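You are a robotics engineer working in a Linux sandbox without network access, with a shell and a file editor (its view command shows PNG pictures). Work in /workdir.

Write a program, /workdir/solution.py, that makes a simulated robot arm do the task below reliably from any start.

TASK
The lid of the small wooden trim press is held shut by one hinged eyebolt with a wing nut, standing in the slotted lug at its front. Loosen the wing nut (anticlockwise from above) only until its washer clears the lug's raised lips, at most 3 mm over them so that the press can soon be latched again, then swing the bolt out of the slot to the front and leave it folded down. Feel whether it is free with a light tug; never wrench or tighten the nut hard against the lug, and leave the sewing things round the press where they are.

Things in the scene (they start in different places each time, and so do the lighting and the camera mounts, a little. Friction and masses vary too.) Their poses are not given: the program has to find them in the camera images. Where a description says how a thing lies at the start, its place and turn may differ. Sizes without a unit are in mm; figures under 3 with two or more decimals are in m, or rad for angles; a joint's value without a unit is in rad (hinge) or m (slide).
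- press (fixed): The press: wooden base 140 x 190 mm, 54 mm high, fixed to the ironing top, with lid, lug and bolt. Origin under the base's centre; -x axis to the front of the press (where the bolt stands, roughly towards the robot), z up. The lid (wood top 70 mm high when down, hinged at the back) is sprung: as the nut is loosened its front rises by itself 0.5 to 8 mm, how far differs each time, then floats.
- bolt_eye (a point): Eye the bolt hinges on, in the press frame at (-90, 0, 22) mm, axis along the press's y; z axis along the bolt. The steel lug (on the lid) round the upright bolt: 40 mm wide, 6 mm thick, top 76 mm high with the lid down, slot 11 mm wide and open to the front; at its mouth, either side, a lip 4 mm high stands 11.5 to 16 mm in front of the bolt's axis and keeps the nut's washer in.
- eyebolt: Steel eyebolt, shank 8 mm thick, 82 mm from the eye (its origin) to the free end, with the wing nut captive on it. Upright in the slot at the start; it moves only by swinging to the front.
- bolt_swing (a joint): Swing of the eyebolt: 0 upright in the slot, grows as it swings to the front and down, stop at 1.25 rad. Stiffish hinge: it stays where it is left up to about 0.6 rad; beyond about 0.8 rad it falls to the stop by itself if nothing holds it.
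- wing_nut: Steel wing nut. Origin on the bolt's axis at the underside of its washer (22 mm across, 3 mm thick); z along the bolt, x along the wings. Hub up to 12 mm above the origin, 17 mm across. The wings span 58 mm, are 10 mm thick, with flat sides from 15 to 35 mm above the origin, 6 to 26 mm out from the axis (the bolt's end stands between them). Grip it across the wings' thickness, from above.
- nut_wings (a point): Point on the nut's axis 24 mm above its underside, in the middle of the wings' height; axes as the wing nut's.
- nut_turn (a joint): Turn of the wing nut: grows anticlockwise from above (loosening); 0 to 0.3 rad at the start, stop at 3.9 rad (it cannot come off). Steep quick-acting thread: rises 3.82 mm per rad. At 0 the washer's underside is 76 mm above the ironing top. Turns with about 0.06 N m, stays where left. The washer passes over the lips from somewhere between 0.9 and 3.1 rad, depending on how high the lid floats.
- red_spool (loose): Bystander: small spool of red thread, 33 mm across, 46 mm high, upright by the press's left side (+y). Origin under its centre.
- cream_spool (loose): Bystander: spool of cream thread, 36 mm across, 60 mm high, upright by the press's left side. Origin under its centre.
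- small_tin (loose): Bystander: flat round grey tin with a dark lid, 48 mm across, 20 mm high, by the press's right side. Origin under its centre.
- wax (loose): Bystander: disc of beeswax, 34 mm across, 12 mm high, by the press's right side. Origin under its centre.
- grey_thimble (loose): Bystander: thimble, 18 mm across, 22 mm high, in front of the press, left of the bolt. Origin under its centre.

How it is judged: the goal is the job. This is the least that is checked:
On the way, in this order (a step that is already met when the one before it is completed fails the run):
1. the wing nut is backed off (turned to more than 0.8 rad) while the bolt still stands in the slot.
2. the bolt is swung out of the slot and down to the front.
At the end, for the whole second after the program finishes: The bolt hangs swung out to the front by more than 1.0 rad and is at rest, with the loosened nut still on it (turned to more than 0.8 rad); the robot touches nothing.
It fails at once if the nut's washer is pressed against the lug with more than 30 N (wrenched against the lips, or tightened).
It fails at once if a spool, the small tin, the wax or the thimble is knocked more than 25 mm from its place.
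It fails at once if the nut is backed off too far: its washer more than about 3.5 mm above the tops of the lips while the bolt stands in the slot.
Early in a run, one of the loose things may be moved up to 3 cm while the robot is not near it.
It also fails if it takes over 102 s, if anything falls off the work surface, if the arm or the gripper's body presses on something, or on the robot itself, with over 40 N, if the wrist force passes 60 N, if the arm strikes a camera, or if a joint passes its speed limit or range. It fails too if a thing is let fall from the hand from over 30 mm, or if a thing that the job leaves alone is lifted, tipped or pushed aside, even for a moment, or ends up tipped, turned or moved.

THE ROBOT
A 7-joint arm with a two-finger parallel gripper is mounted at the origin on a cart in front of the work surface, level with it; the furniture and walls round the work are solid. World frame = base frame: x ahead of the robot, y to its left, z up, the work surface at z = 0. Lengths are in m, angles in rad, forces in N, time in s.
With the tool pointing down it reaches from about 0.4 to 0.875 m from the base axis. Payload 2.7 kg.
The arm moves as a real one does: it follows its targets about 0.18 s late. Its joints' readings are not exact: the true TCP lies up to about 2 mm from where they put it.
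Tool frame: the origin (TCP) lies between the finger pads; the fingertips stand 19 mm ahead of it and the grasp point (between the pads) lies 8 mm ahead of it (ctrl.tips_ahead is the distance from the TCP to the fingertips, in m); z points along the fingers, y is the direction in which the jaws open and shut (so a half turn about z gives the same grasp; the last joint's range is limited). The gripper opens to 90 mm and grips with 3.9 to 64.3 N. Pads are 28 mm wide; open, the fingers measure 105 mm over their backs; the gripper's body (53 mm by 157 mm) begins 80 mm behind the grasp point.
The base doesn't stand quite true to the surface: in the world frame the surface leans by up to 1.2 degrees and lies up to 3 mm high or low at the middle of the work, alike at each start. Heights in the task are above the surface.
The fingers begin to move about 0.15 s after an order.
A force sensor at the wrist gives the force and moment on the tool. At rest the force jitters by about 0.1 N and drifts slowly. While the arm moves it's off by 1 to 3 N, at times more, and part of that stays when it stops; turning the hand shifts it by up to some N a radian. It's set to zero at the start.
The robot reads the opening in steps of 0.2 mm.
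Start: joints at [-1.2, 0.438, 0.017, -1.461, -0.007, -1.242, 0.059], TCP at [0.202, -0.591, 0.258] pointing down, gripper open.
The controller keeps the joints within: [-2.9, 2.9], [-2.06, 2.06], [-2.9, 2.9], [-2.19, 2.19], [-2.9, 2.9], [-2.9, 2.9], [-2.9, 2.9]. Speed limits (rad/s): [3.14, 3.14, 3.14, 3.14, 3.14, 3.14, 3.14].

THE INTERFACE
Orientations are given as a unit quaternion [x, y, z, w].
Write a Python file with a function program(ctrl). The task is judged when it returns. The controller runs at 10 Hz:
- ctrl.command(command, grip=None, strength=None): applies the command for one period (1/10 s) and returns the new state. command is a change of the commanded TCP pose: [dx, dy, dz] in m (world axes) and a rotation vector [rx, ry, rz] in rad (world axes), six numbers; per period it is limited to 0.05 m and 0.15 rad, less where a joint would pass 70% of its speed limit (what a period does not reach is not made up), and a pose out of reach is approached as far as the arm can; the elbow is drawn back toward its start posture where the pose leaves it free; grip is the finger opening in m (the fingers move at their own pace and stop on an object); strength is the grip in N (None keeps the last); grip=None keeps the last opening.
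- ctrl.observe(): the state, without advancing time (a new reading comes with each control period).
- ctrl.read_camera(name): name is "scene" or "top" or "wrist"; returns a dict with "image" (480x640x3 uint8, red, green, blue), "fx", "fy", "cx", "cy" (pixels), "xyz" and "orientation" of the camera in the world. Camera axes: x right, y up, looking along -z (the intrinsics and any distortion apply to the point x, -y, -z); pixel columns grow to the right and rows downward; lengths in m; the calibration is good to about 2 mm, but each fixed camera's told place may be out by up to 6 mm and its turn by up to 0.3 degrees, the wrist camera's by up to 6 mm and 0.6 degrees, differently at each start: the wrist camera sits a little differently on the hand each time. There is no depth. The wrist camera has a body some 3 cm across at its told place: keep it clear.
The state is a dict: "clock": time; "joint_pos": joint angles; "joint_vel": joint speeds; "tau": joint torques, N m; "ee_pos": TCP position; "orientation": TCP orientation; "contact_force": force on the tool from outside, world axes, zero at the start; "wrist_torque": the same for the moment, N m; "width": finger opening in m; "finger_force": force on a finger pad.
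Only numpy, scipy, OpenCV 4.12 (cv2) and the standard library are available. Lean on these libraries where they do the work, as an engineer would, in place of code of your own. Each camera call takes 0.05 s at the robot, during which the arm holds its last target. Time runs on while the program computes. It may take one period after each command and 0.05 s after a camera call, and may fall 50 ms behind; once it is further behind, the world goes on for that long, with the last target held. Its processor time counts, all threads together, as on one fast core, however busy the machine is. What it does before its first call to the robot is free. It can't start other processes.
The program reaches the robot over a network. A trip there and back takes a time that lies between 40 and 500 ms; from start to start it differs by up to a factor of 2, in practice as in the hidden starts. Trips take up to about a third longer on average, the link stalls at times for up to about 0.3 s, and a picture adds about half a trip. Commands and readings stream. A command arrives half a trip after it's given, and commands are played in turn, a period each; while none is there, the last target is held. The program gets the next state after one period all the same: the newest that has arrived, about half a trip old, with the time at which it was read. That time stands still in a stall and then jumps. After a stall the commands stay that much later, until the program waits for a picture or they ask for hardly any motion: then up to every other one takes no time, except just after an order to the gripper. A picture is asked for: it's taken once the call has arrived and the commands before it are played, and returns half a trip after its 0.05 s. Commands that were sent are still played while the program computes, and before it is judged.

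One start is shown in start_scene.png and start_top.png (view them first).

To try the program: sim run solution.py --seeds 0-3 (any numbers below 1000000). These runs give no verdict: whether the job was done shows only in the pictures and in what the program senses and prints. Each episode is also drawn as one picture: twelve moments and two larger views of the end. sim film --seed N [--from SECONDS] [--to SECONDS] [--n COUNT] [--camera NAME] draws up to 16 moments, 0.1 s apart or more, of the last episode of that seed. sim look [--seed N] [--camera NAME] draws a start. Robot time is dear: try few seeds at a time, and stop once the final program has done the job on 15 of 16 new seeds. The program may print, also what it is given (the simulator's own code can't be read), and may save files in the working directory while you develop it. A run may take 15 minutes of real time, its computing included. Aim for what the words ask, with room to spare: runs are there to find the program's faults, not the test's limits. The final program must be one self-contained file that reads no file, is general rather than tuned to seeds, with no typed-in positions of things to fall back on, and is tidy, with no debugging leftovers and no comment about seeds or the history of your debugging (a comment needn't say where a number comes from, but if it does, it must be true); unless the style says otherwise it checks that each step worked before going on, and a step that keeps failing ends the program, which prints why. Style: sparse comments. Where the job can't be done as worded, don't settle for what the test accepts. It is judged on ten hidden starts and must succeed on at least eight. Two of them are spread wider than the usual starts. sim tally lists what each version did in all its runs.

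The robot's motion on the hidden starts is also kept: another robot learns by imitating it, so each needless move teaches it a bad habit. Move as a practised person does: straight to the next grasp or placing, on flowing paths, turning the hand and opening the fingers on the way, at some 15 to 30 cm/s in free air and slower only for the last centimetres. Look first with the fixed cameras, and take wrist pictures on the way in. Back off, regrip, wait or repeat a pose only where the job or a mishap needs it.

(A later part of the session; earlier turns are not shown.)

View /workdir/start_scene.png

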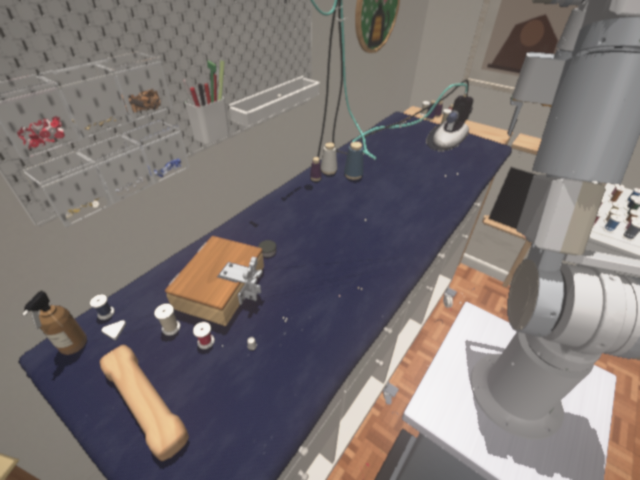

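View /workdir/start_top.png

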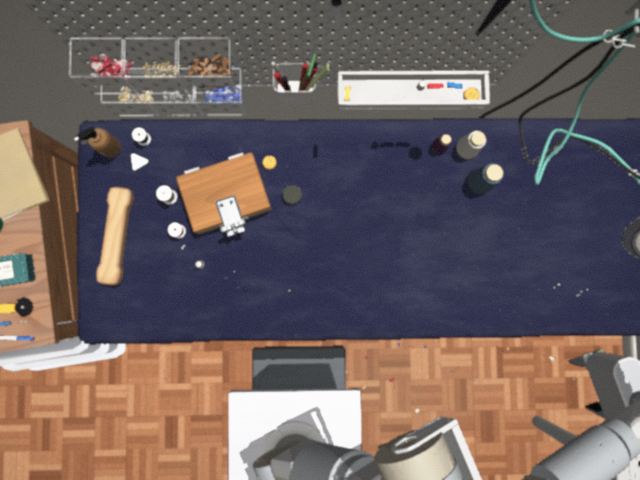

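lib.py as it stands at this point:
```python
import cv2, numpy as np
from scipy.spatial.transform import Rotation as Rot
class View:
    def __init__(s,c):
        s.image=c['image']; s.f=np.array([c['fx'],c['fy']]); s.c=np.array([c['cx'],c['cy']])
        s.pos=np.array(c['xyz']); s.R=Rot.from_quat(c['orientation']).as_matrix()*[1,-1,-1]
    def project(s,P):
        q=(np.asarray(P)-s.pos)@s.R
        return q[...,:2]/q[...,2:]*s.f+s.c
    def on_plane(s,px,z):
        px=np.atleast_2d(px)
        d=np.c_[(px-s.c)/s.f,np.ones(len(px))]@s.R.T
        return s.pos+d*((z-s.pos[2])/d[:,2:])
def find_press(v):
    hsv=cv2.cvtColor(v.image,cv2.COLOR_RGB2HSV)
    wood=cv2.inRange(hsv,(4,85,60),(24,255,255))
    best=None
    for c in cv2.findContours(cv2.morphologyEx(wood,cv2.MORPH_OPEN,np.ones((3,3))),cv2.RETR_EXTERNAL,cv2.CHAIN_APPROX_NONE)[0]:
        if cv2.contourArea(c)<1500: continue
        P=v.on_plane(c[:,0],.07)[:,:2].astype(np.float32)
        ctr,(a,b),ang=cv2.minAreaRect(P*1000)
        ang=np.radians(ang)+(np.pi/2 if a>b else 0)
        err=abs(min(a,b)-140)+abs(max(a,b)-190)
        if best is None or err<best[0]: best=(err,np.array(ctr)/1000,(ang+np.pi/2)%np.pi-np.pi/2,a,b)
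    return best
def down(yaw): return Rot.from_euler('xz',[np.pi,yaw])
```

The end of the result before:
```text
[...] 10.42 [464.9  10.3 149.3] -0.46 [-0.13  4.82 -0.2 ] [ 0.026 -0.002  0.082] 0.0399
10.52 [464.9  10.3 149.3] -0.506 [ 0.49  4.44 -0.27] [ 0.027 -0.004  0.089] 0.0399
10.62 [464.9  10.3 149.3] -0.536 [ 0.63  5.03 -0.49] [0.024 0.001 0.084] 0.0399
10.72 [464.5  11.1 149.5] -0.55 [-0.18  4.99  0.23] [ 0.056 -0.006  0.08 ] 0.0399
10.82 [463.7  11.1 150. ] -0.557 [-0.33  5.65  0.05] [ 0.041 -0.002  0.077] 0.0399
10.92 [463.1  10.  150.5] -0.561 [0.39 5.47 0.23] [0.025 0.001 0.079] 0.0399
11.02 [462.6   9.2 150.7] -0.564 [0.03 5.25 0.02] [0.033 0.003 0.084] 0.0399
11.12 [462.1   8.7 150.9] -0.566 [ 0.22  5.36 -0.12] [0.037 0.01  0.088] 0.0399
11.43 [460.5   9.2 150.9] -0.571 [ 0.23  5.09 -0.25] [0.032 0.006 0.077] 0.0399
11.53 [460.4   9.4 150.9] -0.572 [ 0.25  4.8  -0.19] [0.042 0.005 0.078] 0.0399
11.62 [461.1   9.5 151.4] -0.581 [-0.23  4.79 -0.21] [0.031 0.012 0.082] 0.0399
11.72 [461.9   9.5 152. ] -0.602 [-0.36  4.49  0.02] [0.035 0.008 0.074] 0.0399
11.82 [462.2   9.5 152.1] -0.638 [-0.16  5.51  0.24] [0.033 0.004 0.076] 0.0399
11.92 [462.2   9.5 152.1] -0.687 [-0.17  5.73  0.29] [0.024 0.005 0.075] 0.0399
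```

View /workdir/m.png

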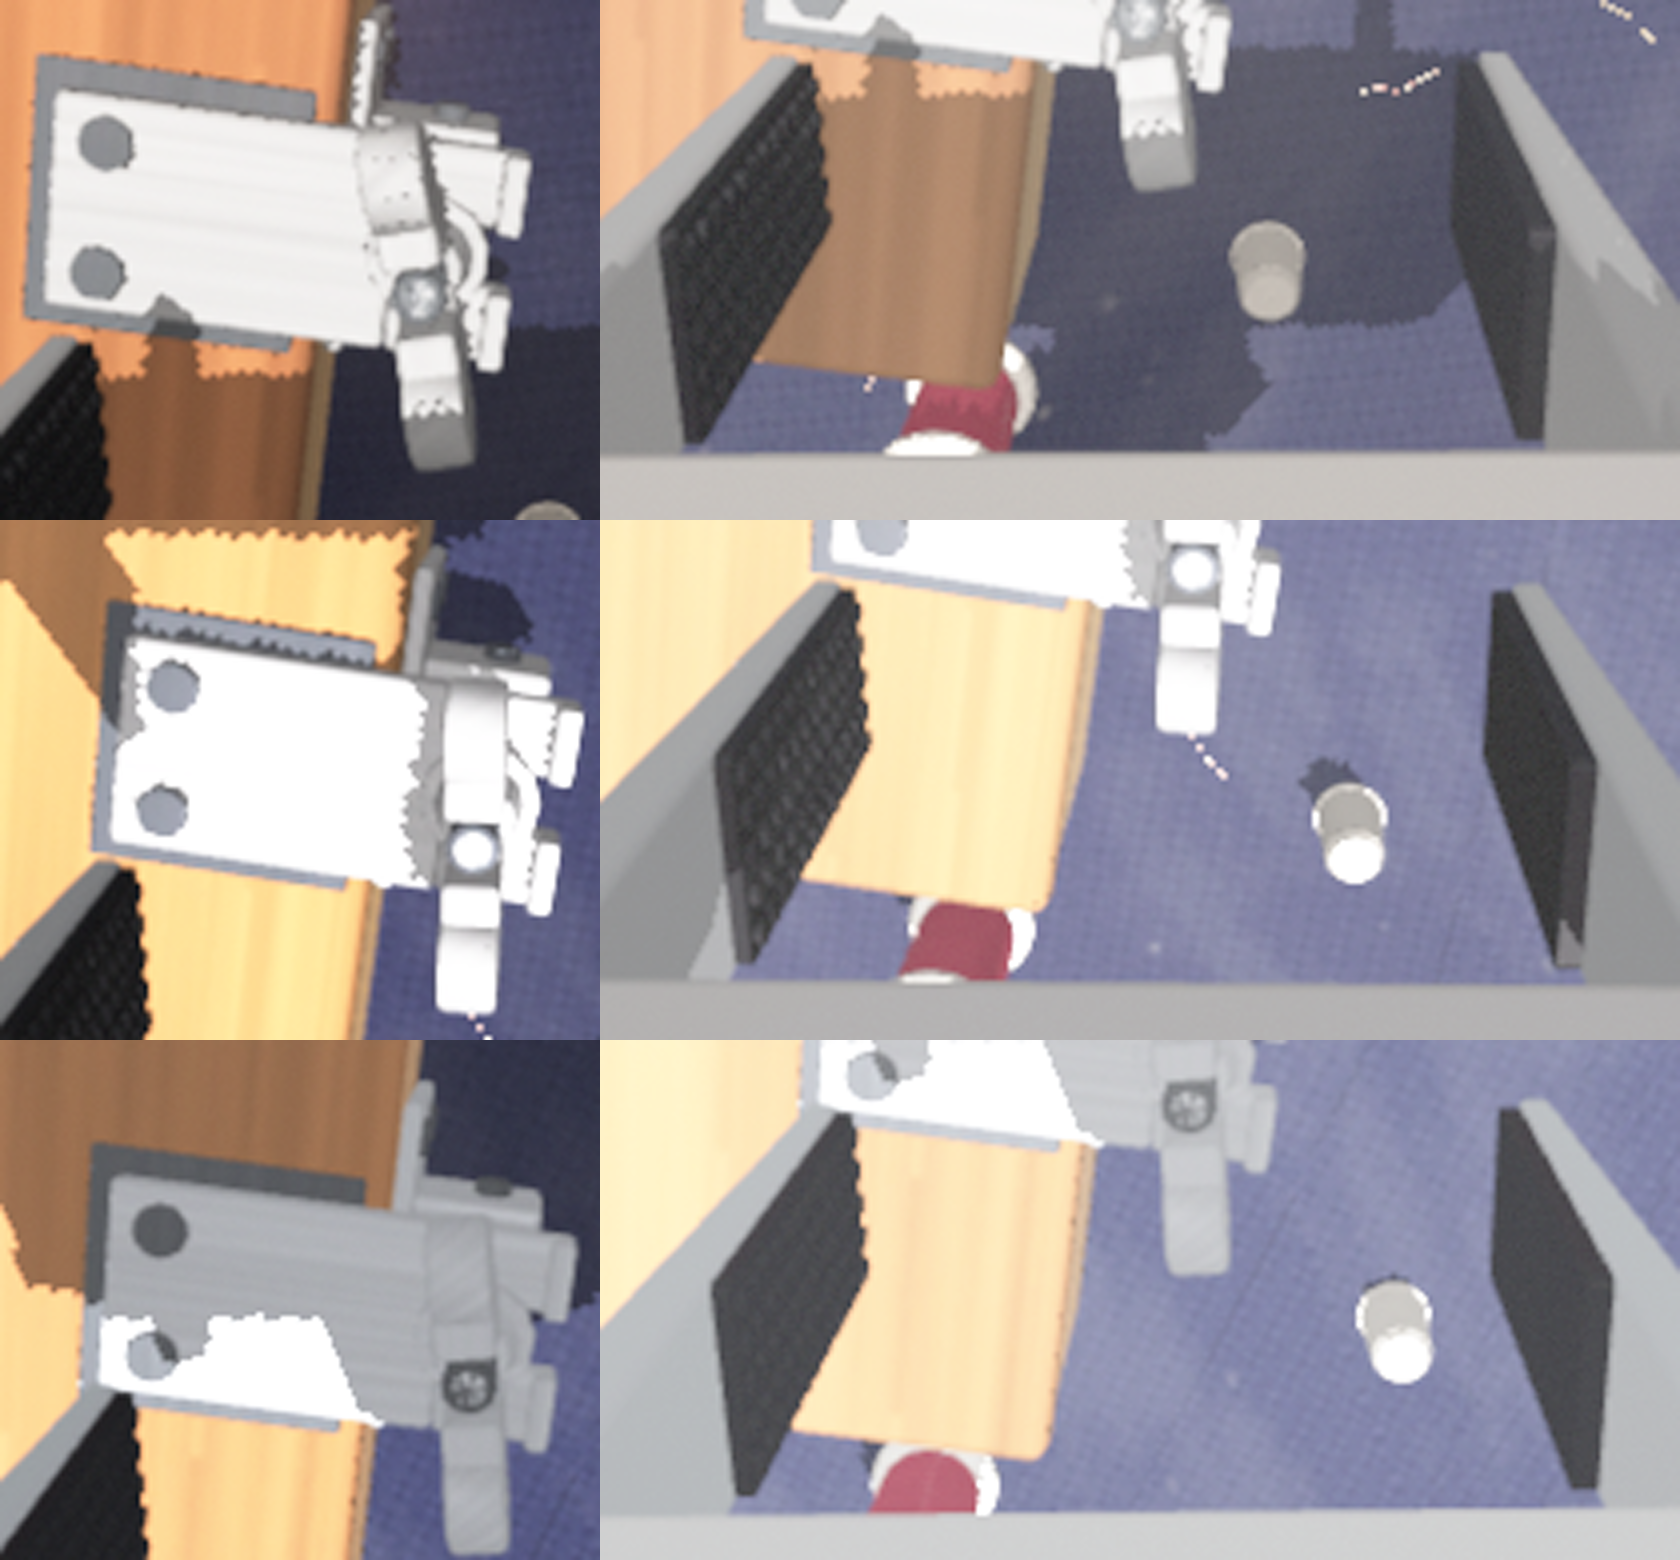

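```bash
cd /workdir; cat > ba.py <<'E'
from lib import *
import pickle,glob
from scipy.optimize import least_squares
from scipy.ndimage import map_coordinates, gaussian_filter
np.set_printoptions(suppress=True,linewidth=200,precision=2)
O=[pickle.load(open(f,'rb')) for f in sorted(glob.glob('d/hover*'))]
def samples(segs,n=10):
    segs=np.array(segs); u=np.linspace(.12,.88,n)[None,:,None]
    P=segs[:,:1]*(1-u)+segs[:,1:]*u
    return P.reshape(-1,3),(P+.01*(segs[:,1:]-segs[:,:1])).reshape(-1,3)
def hand(g,w):
    h0,h1,z0,z1,t,e,bx=g; S=[]
    for s in (1,-1):
        i,o=s*(w/2+e),s*(w/2+t)
        q=[[(h1,o,z1),(h0,o,z0)],[(h0,i,z0),(-h0,i,z0)],[(-h0,i,z0),(-h1,i,z1)],[(-h1,o,z1),(h1,o,z1)]]
        S+=[a[::s] for a in q]
    return samples(S)
def lid(g):
    a,b=.07+g[0],.095+g[1]; z=.069
    return samples([[(a,-b,z),(-a,-b,z)],[(a,.035,z),(a,-.035,z)],[(a,b,z),(a,.035,z)],[(a,-.035,z),(a,-b,z)],[(-a,b,z),(a,b,z)],[(-a,-b,z),(-a,-.04,z)],[(-a,.04,z),(-a,b,z)]])
def proj(v,s,c,Pt,k):
    R=Rot.from_quat(s['orientation']).as_matrix()
    q=(Pt-(C0+c[:3]))@(RC@Rot.from_rotvec(c[3:]).as_matrix()); q=q[:,:2]/q[:,2:]
    return q*(1+k[0]+k[1]*(q**2).sum(1,keepdims=True))*v.f+v.c
v=View(O[0]['w'][0][0]); s=O[0]['w'][0][1]; R=Rot.from_quat(s['orientation']).as_matrix(); C0=R.T@(v.pos-s['ee_pos']); RC=R.T@v.R
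def totool(v,P):
    Rt=v.R@RC.T; return (P-v.pos)@Rt+C0
x=np.r_[.012,.014,.017,-.018,.003,0,0, 0,0, 0,0, 0,0]; sig=np.r_[[.01]*5,.0005,1,.001,.001,.02,.02,.01,.03]
for o in O:
    b=find_press(View(o['top'])); x=np.r_[x,np.zeros(6),b[1],0,b[2]]; sig=np.r_[sig,[.003]*3,[.005]*3,.02,.02,.01,.1]
    o['V']=[View(c) for c,_ in o['w']]
    o['dark']=[gaussian_filter(-np.log(v.image.max(2)+30.),.6) for v in o['V']]
    o['wood']=[gaussian_filter(v.image[...,0]-1.*v.image[...,2],.6)/100 for v in o['V']]
x0=x.copy()
def model(x):
    out=[]
    for k,o in enumerate(O):
        y=x[13+10*k:23+10*k]; Rp=(Rot.from_rotvec([x[9],x[10],0])*Rot.from_euler('z',y[9])).as_matrix()
        for j,v in enumerate(o['V']):
            s=o['w'][j][1]
            out.append((k,j,'dark',[proj(v,s,y[:6],P,x[11:13]) for P in hand(x[:7],s['width'])]))
            if j: out.append((k,j,'wood',[proj(v,s,y[:6],totool(v,P@Rp.T+y[6:9]),x[11:13]) for P in lid(x[7:9])]))
    return out
for reach in (14,10,6,4,3,2):
    M=[]
    for k,j,ch,(p,q) in model(x):
        t=q-p; t/=np.linalg.norm(t,axis=1)[:,None]; n=np.c_[-t[:,1],t[:,0]]*(1 if ch=='wood' else -1)
        r=np.arange(-reach,reach+.01,.25); X=p[:,None]+n[:,None]*r[None,:,None]
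        f=lambda X:map_coordinates(O[k][ch][j],[X[...,1],X[...,0]],order=1)
        g=f(X+.8*n[:,None])-f(X-.8*n[:,None]); i=g.argmax(1); ok=(g.max(1)>.12)&(i>0)&(i<len(r)-1)
        M.append((p+n*r[i,None],n,ok))
    res=lambda x:[((m[3][0]-e)*n).sum(1)[ok] for m,(e,n,ok) in zip(model(x),M)]
    x=least_squares(lambda x:np.concatenate(res(x)+[(x-x0)/sig*.7]),x,x_scale=sig,loss='soft_l1',f_scale=.5,max_nfev=15).x
print('hand',x[:7]*1e3,'lid',x[7:9]*1e3,'tilt',np.degrees(x[9:11]),'k',x[11:13]*100)
for k in range(len(O)): y=x[13+10*k:23+10*k]; print(y[:3]*1e3,np.degrees(y[3:6]),y[6:]*1e3,(y-x0[13+10*k:23+10*k])[6:]*1e3)
print([(len(r),round(float(np.median(abs(r))),2)) for r in res(x)])
ims={j:cv2.resize(O[0]['V'][j].image[:400,60:500],None,fx=2,fy=2) for j in (0,2,4,5)}
for k,j,ch,(p,q) in model(x):
    if k==0 and j in ims:
        for u in p: cv2.circle(ims[j],tuple((u*2+1).astype(int)),1,(0,255,0),-1)
cv2.imwrite('m.png',np.vstack([np.hstack([ims[0],ims[2]]),np.hstack([ims[4],ims[5]])])[...,::-1])
E
python3 ba.py
```

View /workdir/m.png

```text
hand [ 12.42  12.4   14.65 -32.15   2.78  -0.02  -0.  ] lid [ 0.93 -0.04] tilt [0.63 0.56] k [-0.64 -0.34]
[1.31 3.75 0.43] [0.4  0.16 0.01] [540.52  52.13   1.06 562.21] [ 1.66 -5.4   1.06  6.73]
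[ 3.98 -0.75 -0.98] [ 0.16 -0.14 -0.59] [ 625.16 -151.71   -2.31 -735.37] [-6.05  0.7  -2.31  5.48]
[ 2.49 -3.04  1.35] [0.31 0.49 0.  ] [ 657.21  -56.1    -1.47 -464.68] [-4.27  2.58 -1.47 15.55]
[(80, 0.23), (80, 0.24), (60, 0.27), (80, 0.25), (50, 0.19), (80, 0.25), (52, 0.19), (80, 0.02), (57, 0.24), (80, 0.23), (41, 0.33), (80, 0.23), (80, 0.23), (65, 0.24), (80, 0.24), (64, 0.38), (80, 0.24), (63, 0.29), (80, 0.23), (50, 0.36), (80, 0.23), (44, 0.26), (80, 0.25), (80, 0.24), (66, 0.22), (80, 0.24), (64, 0.34), (80, 0.24), (63, 0.27), (80, 0.24), (49, 0.26), (79, 0.24), (45, 0.26)]
```

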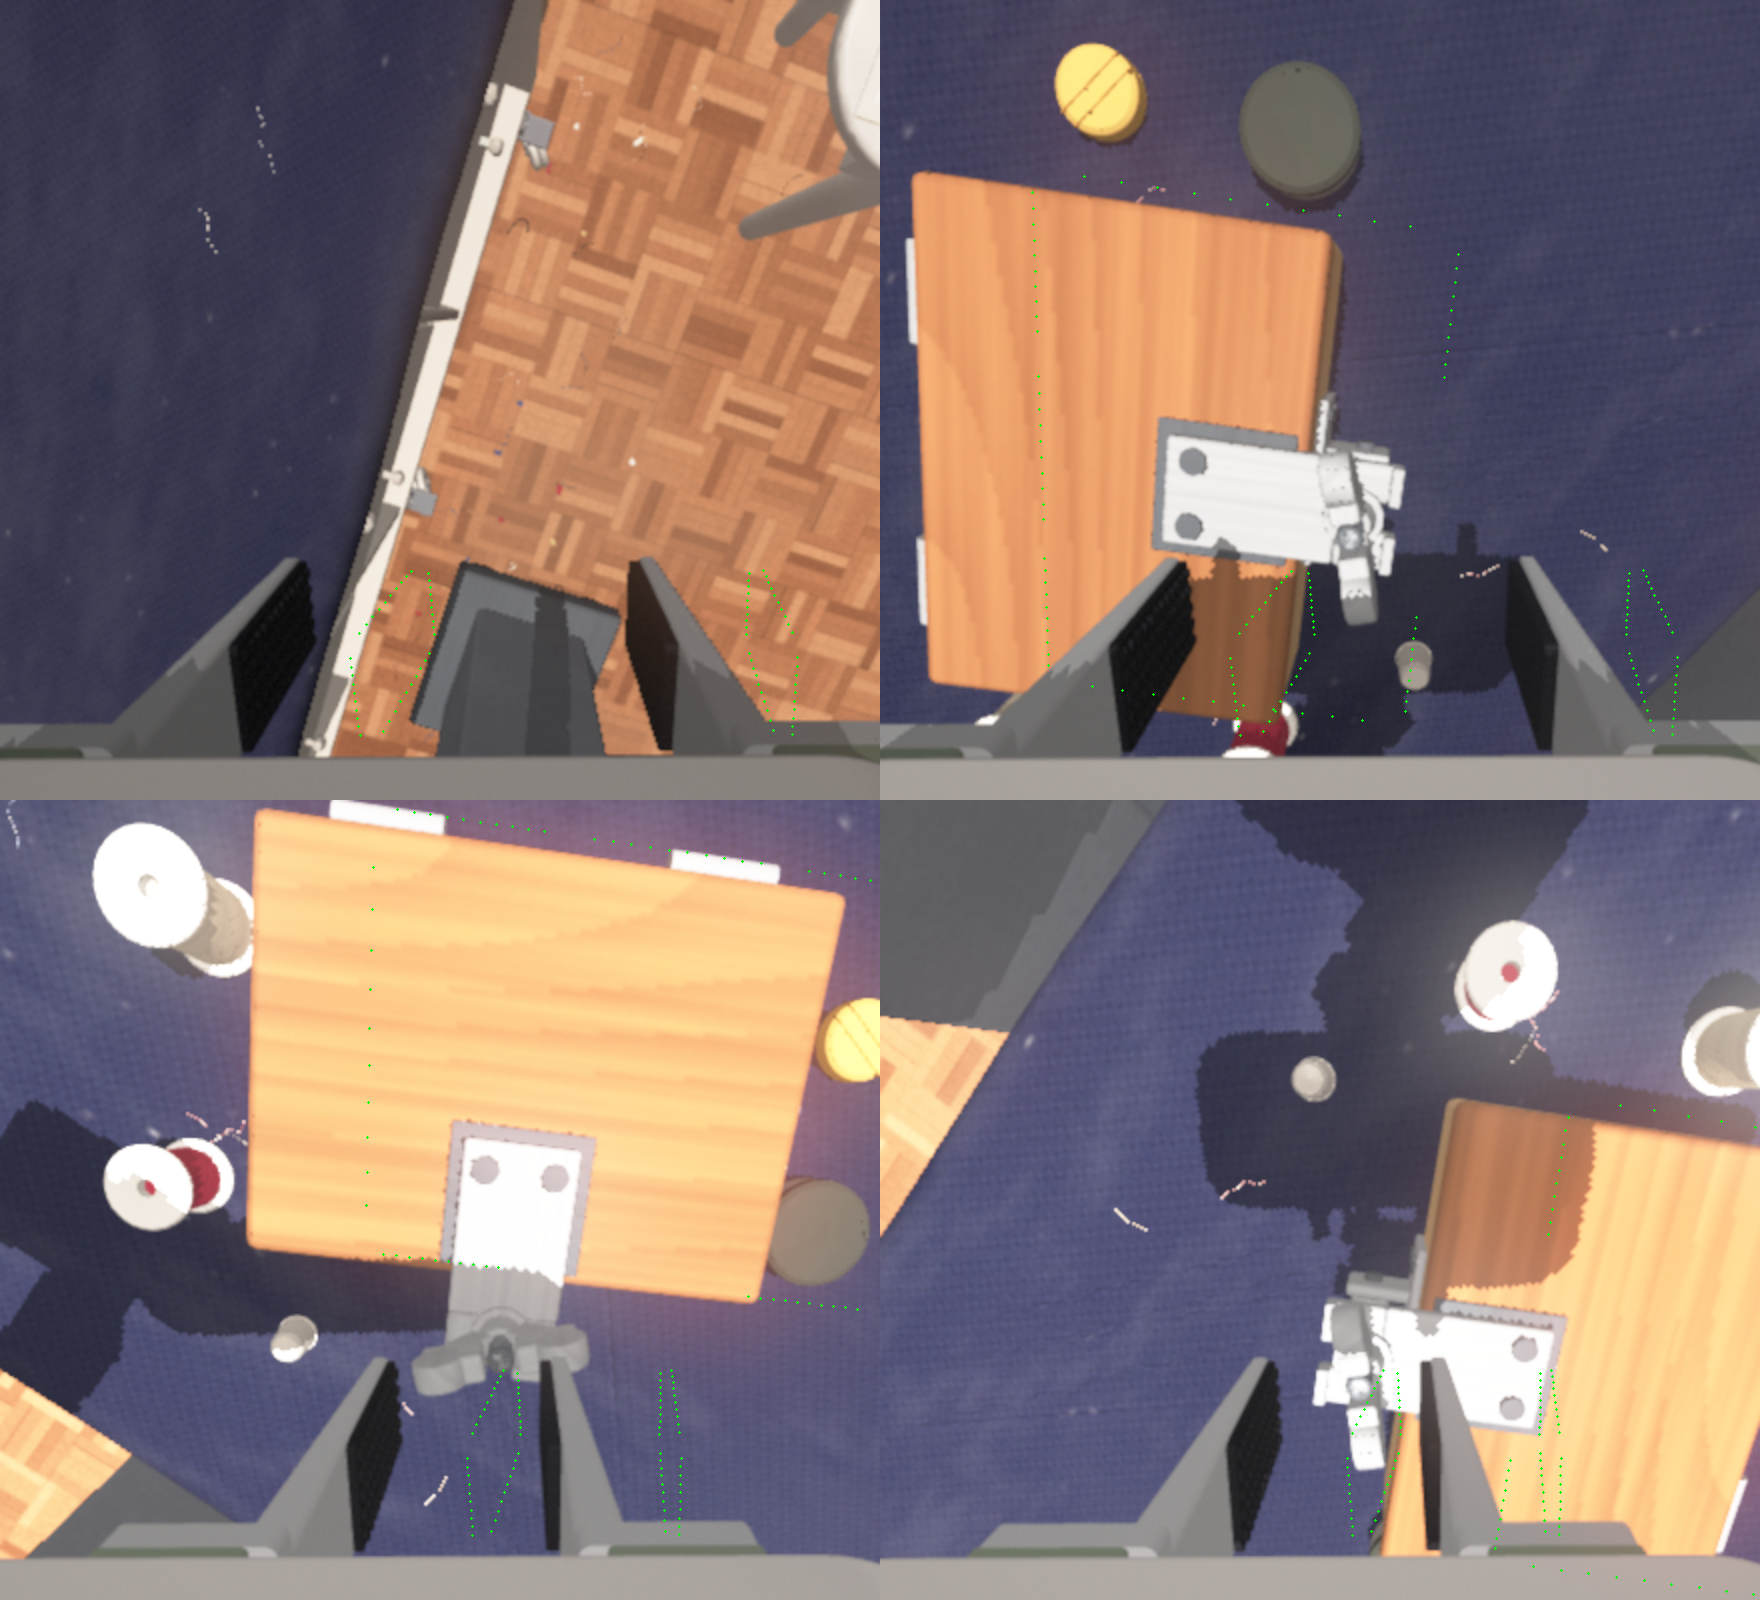

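```bash
cd /workdir; cat > vis.py <<'E'
"""Unlatch the trim press: back the wing nut off until it is just free, then fold the bolt down."""
import cv2
import numpy as np
from scipy.interpolate import CubicSpline
from scipy.ndimage import gaussian_filter, map_coordinates
from scipy.optimize import least_squares
from scipy.spatial.transform import Rotation as Rot

DT = 0.1
UP = np.array([0.0, 0.0, 1.0])

# Press frame
LID_HALF = (0.070, 0.095)
LID_TOP = 0.070
EYE = np.array([-0.090, 0.0, 0.022])
WASHER_HEIGHT = 0.076
PITCH = 0.00382

# The black finger pads in the tool frame
PAD_HALF_WIDTH = 0.0124
PAD_ENDS = (0.0147, -0.0321)
PAD_THICKNESS = 0.0028


class Failure(Exception):
    pass


class View:
    """A picture and its pinhole model (x right, y down, z ahead)."""

    def __init__(self, shot):
        self.image = shot["image"]
        self.focal = np.array([shot["fx"], shot["fy"]])
        self.centre = np.array([shot["cx"], shot["cy"]])
        self.pos = np.array(shot["xyz"])
        self.axes = Rot.from_quat(shot["orientation"]).as_matrix() * [1, -1, -1]

    def project(self, points, mount_error=np.zeros(6)):
        q = (points - self.pos) @ self.axes
        q = (q - mount_error[:3]) @ Rot.from_rotvec(mount_error[3:]).as_matrix()
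        return q[..., :2] / q[..., 2:] * self.focal + self.centre

    def on_plane(self, pixels, z):
        rays = np.c_[(pixels - self.centre) / self.focal, np.ones(len(pixels))] @ self.axes.T
        return self.pos + rays * (z - self.pos[2]) / rays[:, 2:]


class Press:
    """Pose of the press: x, y, z, yaw and two small lean angles."""

    def __init__(self, pose):
        self.pose = pose
        self.yaw = pose[3]
        self.axes = (Rot.from_rotvec([*pose[4:], 0]) * Rot.from_rotvec(self.yaw * UP)).as_matrix()
        self.front = -self.axes[:, 0]
        self.left = self.axes[:, 1]

    def to_world(self, points):
        return points @ self.axes.T + self.pose[:3]

    def on_bolt(self, height):
        return self.to_world(np.array([EYE[0], 0, height]))

    def hand_yaw(self, turn):
        return self.yaw - np.pi / 2 + turn


def sample(channel, pixels):
    return map_coordinates(channel, [pixels[..., 1], pixels[..., 0]], order=1, mode="nearest")


def edge_points(segments, count=10):
    """Points along the segments, each paired with one slightly further on."""
    segments = np.array(segments)
    start, span = segments[:, :1], segments[:, 1:] - segments[:, :1]
    along = np.linspace(0.12, 0.88, count)[:, None]
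    return np.stack([(start + span * u).reshape(-1, 3) for u in (along, along + 0.01)])


def fit_outline(channel, outline, guess, spread, reaches):
    """Fit outline(x), running clockwise round a region that is high in the channel, to its edges.

    Returns x and the share of the outline that ends up on an edge.
    """
    x = guess
    for reach in reaches:
        points, ahead = outline(x)
        inward = (ahead - points)[:, ::-1] * [-1, 1]
        inward /= np.linalg.norm(inward, axis=1, keepdims=True)
        offsets = np.arange(-reach, reach + 0.01, 0.25)
        scan = points[:, None] + inward[:, None] * offsets[:, None]
        rise = sample(channel, scan + 0.8 * inward[:, None]) - sample(channel, scan - 0.8 * inward[:, None])
        best = offsets[rise.argmax(axis=1)]
        seen = (rise.max(axis=1) > 0.12) & (abs(best) < reach)
        edges = points + inward * best[:, None]

        def misfit(x):
            return ((outline(x)[0] - edges) * inward).sum(axis=1)[seen]

        x = least_squares(lambda x: np.r_[misfit(x), 0.7 * (x - guess) / spread], x,
                          x_scale=spread, loss="soft_l1", f_scale=0.5, max_nfev=8).x
    return x, np.sum(abs(misfit(x)) < 1.2) / len(points)


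def find_press(view):
    """Rough pose from above: the wooden rectangle of the lid's size, with the steel lug at its front."""
    hsv = cv2.cvtColor(view.image, cv2.COLOR_RGB2HSV)
    wood = cv2.inRange(hsv, (3, 70, 50), (26, 255, 255))
    candidates = []
    for size in (3, 9, 17):
        kernel = cv2.getStructuringElement(cv2.MORPH_ELLIPSE, (size, size))
        mask = cv2.morphologyEx(wood, cv2.MORPH_OPEN, kernel)
        for contour in cv2.findContours(mask, cv2.RETR_LIST, cv2.CHAIN_APPROX_SIMPLE)[0]:
            if cv2.contourArea(contour) > 1500:
                outline_mm = 1000 * view.on_plane(contour[:, 0], LID_TOP)[:, :2]
                centre, (a, b), angle = cv2.minAreaRect(outline_mm.astype(np.float32))
                error = np.abs(np.sort([a, b]) / 2000 - LID_HALF).sum()
                candidates.append((error, centre, np.radians(angle + 90 * (a > b))))
    if not candidates or min(candidates)[0] > 0.015:
        raise Failure("the press is not in the top picture")
    _, (x, y), yaw = min(candidates)

    def lug_blueness(press):
        lug = np.linspace([-0.06, 0, WASHER_HEIGHT], [-0.04, 0, WASHER_HEIGHT], 8)
        pixels = view.project(press.to_world(lug))
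        return np.mean(sample(view.image[..., 2] - view.image[..., 0].astype(float), pixels))

    yaws = (yaw + np.array([0, np.pi])) % (2 * np.pi) - np.pi
    return max((Press(np.array([x / 1000, y / 1000, 0, a, 0, 0])) for a in yaws), key=lug_blueness)


def find_mount_error(view, state):
    """How the wrist camera sits off its told pose, from where the finger pads appear."""
    h, (tip, root) = PAD_HALF_WIDTH, PAD_ENDS
    segments = []
    for side in (1, -1):
        face, back = side * state["width"] / 2, side * (state["width"] / 2 + PAD_THICKNESS)
        pad = [[(h, back, root), (h, back, tip)], [(h, face, tip), (-h, face, tip)],
               [(-h, face, tip), (-h, face, root)], [(-h, back, root), (h, back, root)]]
        segments += [segment[::-side] for segment in pad]
    points = edge_points(segments) @ Rot.from_quat(state["orientation"]).as_matrix().T + state["ee_pos"]
    darkness = gaussian_filter(-np.log(view.image.max(axis=2) + np.float32(30)), 0.6)
    for reach in (14, 20, 8):
        error, share = fit_outline(darkness, lambda x: view.project(points, x), np.zeros(6),
                                   np.repeat([0.003, 0.005], 3), (reach, 8, 4, 2))
        if share > 0.8:
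            return error
    raise Failure("the finger pads are not clear in the wrist picture")


def refine_press(view, mount_error, press):
    (a, b), z, lug = LID_HALF, LID_TOP - 0.001, 0.04
    a += 0.0009
    points = edge_points([[(a, -b, z), (-a, -b, z)], [(-a, -b, z), (-a, -lug, z)], [(-a, lug, z), (-a, b, z)],
                          [(-a, b, z), (a, b, z)], [(a, b, z), (a, 0, z)], [(a, 0, z), (a, -b, z)]], 14)
    redness = gaussian_filter((view.image[..., 0] - view.image[..., 2].astype(np.float32)) / 100, 0.6)
    wood = np.minimum(redness, 0.3)
    spread = np.array([0.02, 0.02, 0.006, 0.1, 0.004, 0.004])

    def outline(pose):
        return view.project(Press(pose).to_world(points), mount_error)

    pose, _ = fit_outline(wood, outline, press.pose, spread, (24, 8))
    pose, share = fit_outline(redness, outline, np.r_[pose[:4], 0, 0], spread, (3, 2))
    if share < 0.5:
        raise Failure("the lid is not clear in the wrist picture")
    return Press(pose)


def find_turn(view, mount_error, press):
    """Turn of the nut, from the wing that stands out against the cloth."""
    side = np.linspace([0.016, 0.005, 0.033], [0.026, 0.005, 0.031], 8)
    red = np.log(view.image[..., 0] + np.float32(30))

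    def contrast(turn):
        def level(points):
            points = Rot.from_rotvec((turn + np.pi / 2) * UP).apply(points)
            points += [EYE[0], 0, WASHER_HEIGHT + PITCH * turn]
            return sample(red, view.project(press.to_world(points), mount_error)).mean()

        return sum(level(side * [1, 0.8 * s, 1]) - level(side * [1, 1.2 * s, 1]) for s in (1, -1))

    turn = max(np.arange(-0.2, 0.5, 0.015), key=contrast)
    if contrast(turn) < 0.2:
        raise Failure("the wing nut is not clear in the wrist picture")
    return float(np.clip(turn, 0, 0.3))
E
cat > tv.py <<'E'
from vis import *
import vis,pickle,glob,time
np.set_printoptions(suppress=True,linewidth=200,precision=2)
fo=vis.fit_outline
def f(*a):
    r=fo(*a); print('%.2f'%r[1],end=' '); return r
vis.fit_outline=f
T=[[540.52,52.13,1.06,562.21],[625.16,-151.71,-2.31,-735.37],[657.21,-56.1,-1.47,-464.68]]
for fn,t in zip(sorted(glob.glob('d/hover*')),T):
    o=pickle.load(open(fn,'rb')); ref=Press(np.r_[np.array(t)/1e3,np.radians([.63,.56])])
    t0=time.process_time(); p=find_press(View(o['top'])); t1=time.process_time()
    m=find_mount_error(View(o['w'][0][0]),o['w'][0][1]); print(m*1e3,t1-t0,time.process_time()-t1,(p.on_bolt(.1)-ref.on_bolt(.1))*1e3)
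    for j in (1,2,3):
        t0=time.process_time();v=View(o['w'][j][0]); q=refine_press(v,m,p)
        print((q.on_bolt(.1)-ref.on_bolt(.1))*1e3,np.degrees(q.pose[3:]-[ref.yaw,0,0]),find_turn(v,m,q),time.process_time()-t0)
E
OMP_NUM_THREADS=1 python3 tv.py
```

```text
1.00 [ 3.17 -2.45 -0.84  0.96  6.08  0.58] 0.01309341399999997 0.020566374 [-2.83  6.94 -1.27]
0.86 0.88 [-1.98  0.4  -0.57] [-0.1   0.41  0.4 ] 0.17500000000000032 0.022100365999999982
0.73 0.82 [-2.53 -0.   -0.36] [-0.22  0.57  0.05] 0.11500000000000027 0.02314694700000003
0.76 0.86 [-2.19  0.09 -0.53] [-0.17  0.51  0.12] 0.1450000000000003 0.023957688000000033
1.00 [-1.16 -3.91 -3.12  1.17  0.5  -7.81] 0.010279698000000004 0.01810888100000002 [5.61 0.59 1.  ]
0.79 0.86 [-0.35  0.37 -2.34] [-0.09  0.77  0.31] 0.0 0.023344756999999994
0.74 0.85 [-0.3  0.7 -0.9] [-0.09  0.59  0.59] 0.0 0.023110697000000013
0.73 0.87 [-0.58  0.72 -2.56] [-0.03  0.3   0.11] 0.0 0.023054016999999982
0.99 [-3.41 -3.34 -0.34  1.99 10.68  0.34] 0.007819619 0.01838208100000005 [ 3.61 -0.16  0.25]
0.77 0.88 [ 0.15  0.5  -0.55] [0.01 0.94 0.93] 0.10000000000000026 0.022649865999999963
0.67 0.85 [-0.23  0.65 -0.85] [0.   0.69 0.54] 0.07000000000000023 0.023846997000000036
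0.74 0.86 [-0.35  0.48 -1.66] [0.06 0.74 0.25] 0.055000000000000215 0.02264261700000003
```

```bash
cd /workdir; python3 - <<'E'
s=open('ba.py').read()
s=s.replace("def lid(g):","def lid(g,pl):").replace(",[(-a,-b,z),(-a,-.04,z)],[(-a,.04,z),(-a,b,z)]])",",[(pl[0],-pl[1],.0705),(pl[0],pl[1],.0705)],[(pl[0],pl[1],.0705),(-.062,pl[1],.0705)],[(-.062,-pl[1],.0705),(pl[0],-pl[1],.0705)]])")
s=s.replace("lid(x[7:9])","lid(x[7:9],x[-2:])").replace("x0=x.copy()","x=np.r_[x,-.016,.024];sig=np.r_[sig,.005,.005];x0=x.copy()").replace("(u*2+1)","(u*2+1-[120,0])")
s+="\nprint(x[-2:]*1e3)\nfor k in range(3): print((x[19+10*k:23+10*k]*1e3).round(2).tolist(),end=',')"
open('ba.py','w').write(s)
E
python3 ba.py
```

```text
hand [ 12.49  12.42  13.51 -33.28   2.75  -0.    -0.  ] lid [-0.05 -0.24] tilt [0.85 0.91] k [-1.35 -1.11]
[1.32 3.55 0.78] [ 0.29  0.21 -0.07] [540.64  52.66   4.37 566.21] [ 1.78 -4.88  4.37 10.73]
[ 3.73 -0.79 -0.68] [ 0.11 -0.13 -0.61] [ 625.4  -152.24    0.63 -735.  ] [-5.82  0.17  0.63  5.84]
[ 2.25 -3.08  1.65] [0.25 0.51 0.  ] [ 657.55  -56.45    1.52 -464.04] [-3.92  2.23  1.52 16.2 ]
[(80, 0.25), (80, 0.25), (76, 0.25), (80, 0.25), (75, 0.25), (80, 0.24), (74, 0.25), (80, 0.01), (80, 0.25), (80, 0.25), (62, 0.25), (80, 0.24), (80, 0.24), (77, 0.25), (80, 0.24), (76, 0.24), (80, 0.25), (73, 0.24), (80, 0.24), (80, 0.25), (80, 0.25), (65, 0.25), (80, 0.26), (80, 0.26), (76, 0.24), (80, 0.26), (74, 0.25), (80, 0.25), (73, 0.25), (80, 0.25), (79, 0.25), (79, 0.25), (66, 0.26)]
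[-15.4   24.92]
[540.64, 52.66, 4.37, 566.21],[625.4, -152.24, 0.63, -735.0],[657.55, -56.45, 1.52, -464.04],
```

```bash
cd /workdir; sed -i 's/.02,.02,.01,.03\]/.02,.02,.00001,.00001]/' ba.py; python3 ba.py | grep -v '(80'
python3 - <<'E'
s=open('vis.py').read()
a=s.index("    (a, b), z, lug"); b=s.index("    if share < 0.5")
s=s[:a]+'''    """Fit the lid's back and sides and the plate under the lug; the lid's front face blurs its front edge."""
    (a, b), z = LID_HALF, LID_TOP - 0.001
    lid = [(-a, b, z), (a, b, z), (a, 0, z), (a, -b, z), (-a, -b, z)]
    (a, b), z = PLATE_BACK_CORNER, LID_TOP + 0.0005
    plate = [(-0.062, -b, z), (a, -b, z), (a, b, z), (-0.062, b, z)]
    redness = gaussian_filter((view.image[..., 0] - view.image[..., 2].astype(np.float32)) / 100, 0.6)
    spread = np.array([0.02, 0.02, 0.006, 0.1, 0.01, 0.01])

    def outline(*chains):
        points = edge_points([pair for chain in chains for pair in zip(chain, chain[1:])], 14)
        return lambda pose: view.project(Press(pose).to_world(points), mount_error)

    pose, _ = fit_outline(np.clip(redness, 0, 0.3), outline(lid, plate), press.pose, spread, (24, 12, 6))
    pose, share = fit_outline(redness, outline(lid, plate), np.r_[pose[:4], 0, 0], spread, (3, 2))
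'''+s[b:]
s=s.replace("LID_TOP = 0.070\n","LID_TOP = 0.070\nPLATE_BACK_CORNER = (-0.0153, 0.025)\n")
open('vis.py','w').write(s)
s=open('tv.py').read()
s=s.replace("[540.52,52.13,1.06,562.21],[625.16,-151.71,-2.31,-735.37],[657.21,-56.1,-1.47,-464.68]","[540.64, 52.66, 4.37, 566.21],[625.4, -152.24, 0.63, -735.0],[657.55, -56.45, 1.52, -464.04]").replace(".63,.56",".85,.91")
open('tv.py','w').write(s)
E
OMP_NUM_THREADS=1 python3 tv.py
```

```text
hand [ 12.43  12.41  15.93 -31.06   2.8   -0.01  -0.  ] lid [-0.08 -0.72] tilt [0.91 1.18] k [-0. -0.]
[2.26 3.81 0.75] [ 0.2   0.12 -0.05] [539.5   52.29   1.76 567.22] [ 0.64 -5.25  1.76 11.74]
[ 4.64 -0.64 -0.78] [ 0.03 -0.18 -0.6 ] [ 624.4  -151.49   -1.8  -735.45] [-6.81  0.93 -1.8   5.4 ]
[ 3.21 -2.99  1.59] [ 0.16  0.46 -0.02] [ 656.46  -55.88   -0.98 -463.61] [-5.02  2.8  -0.98 16.63]
[-14.76  24.82]
[539.5, 52.29, 1.76, 567.22],[624.4, -151.49, -1.8, -735.45],[656.46, -55.88, -0.98, -463.61],
1.00 [ 3.17 -2.45 -0.84  0.96  6.08  0.58] 0.015017937999999953 0.022108645000000038 [-3.76  7.1  -4.84]
0.91 0.94 [-1.1   1.27 -3.02] [-0.2   0.21  1.21] 0.2650000000000004 0.028387662999999952
0.90 0.94 [-0.5   1.16 -2.57] [-0.18  0.27  1.33] 0.2650000000000004 0.028675302999999985
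0.87 0.92 [-0.58  1.25 -2.56] [-0.22  0.2   1.28] 0.2650000000000004 0.029634674000000027
1.00 [-1.16 -3.91 -3.12  1.17  0.5  -7.81] 0.010675511000000026 0.02153835500000001 [ 4.77  1.53 -2.56]
0.95 0.94 [-0.06  1.21 -3.54] [-0.22  0.72  1.2 ] 0.0400000000000002 0.030087244999999985
0.92 0.92 [ 0.45  0.64 -2.79] [-0.18  1.    1.39] 0.055000000000000215 0.028697423
0.88 0.92 [ 0.4   0.58 -2.92] [-0.16  1.02  1.29] 0.055000000000000215 0.027490711999999973
0.99 [-3.41 -3.34 -0.34  1.99 10.68  0.34] 0.00892161800000002 0.019123011999999995 [ 2.67  0.63 -3.37]
0.94 0.94 [-0.04  0.85 -2.43] [0.07 0.96 1.43] 0.1450000000000003 0.025549370000000016
0.91 0.92 [ 0.57  0.67 -2.22] [-0.02  1.03  1.52] 0.1600000000000003 0.027423081999999988
0.90 0.91 [ 0.51  0.57 -2.21] [0.01 1.14 1.49] 0.1600000000000003 0.026943451000000063
```

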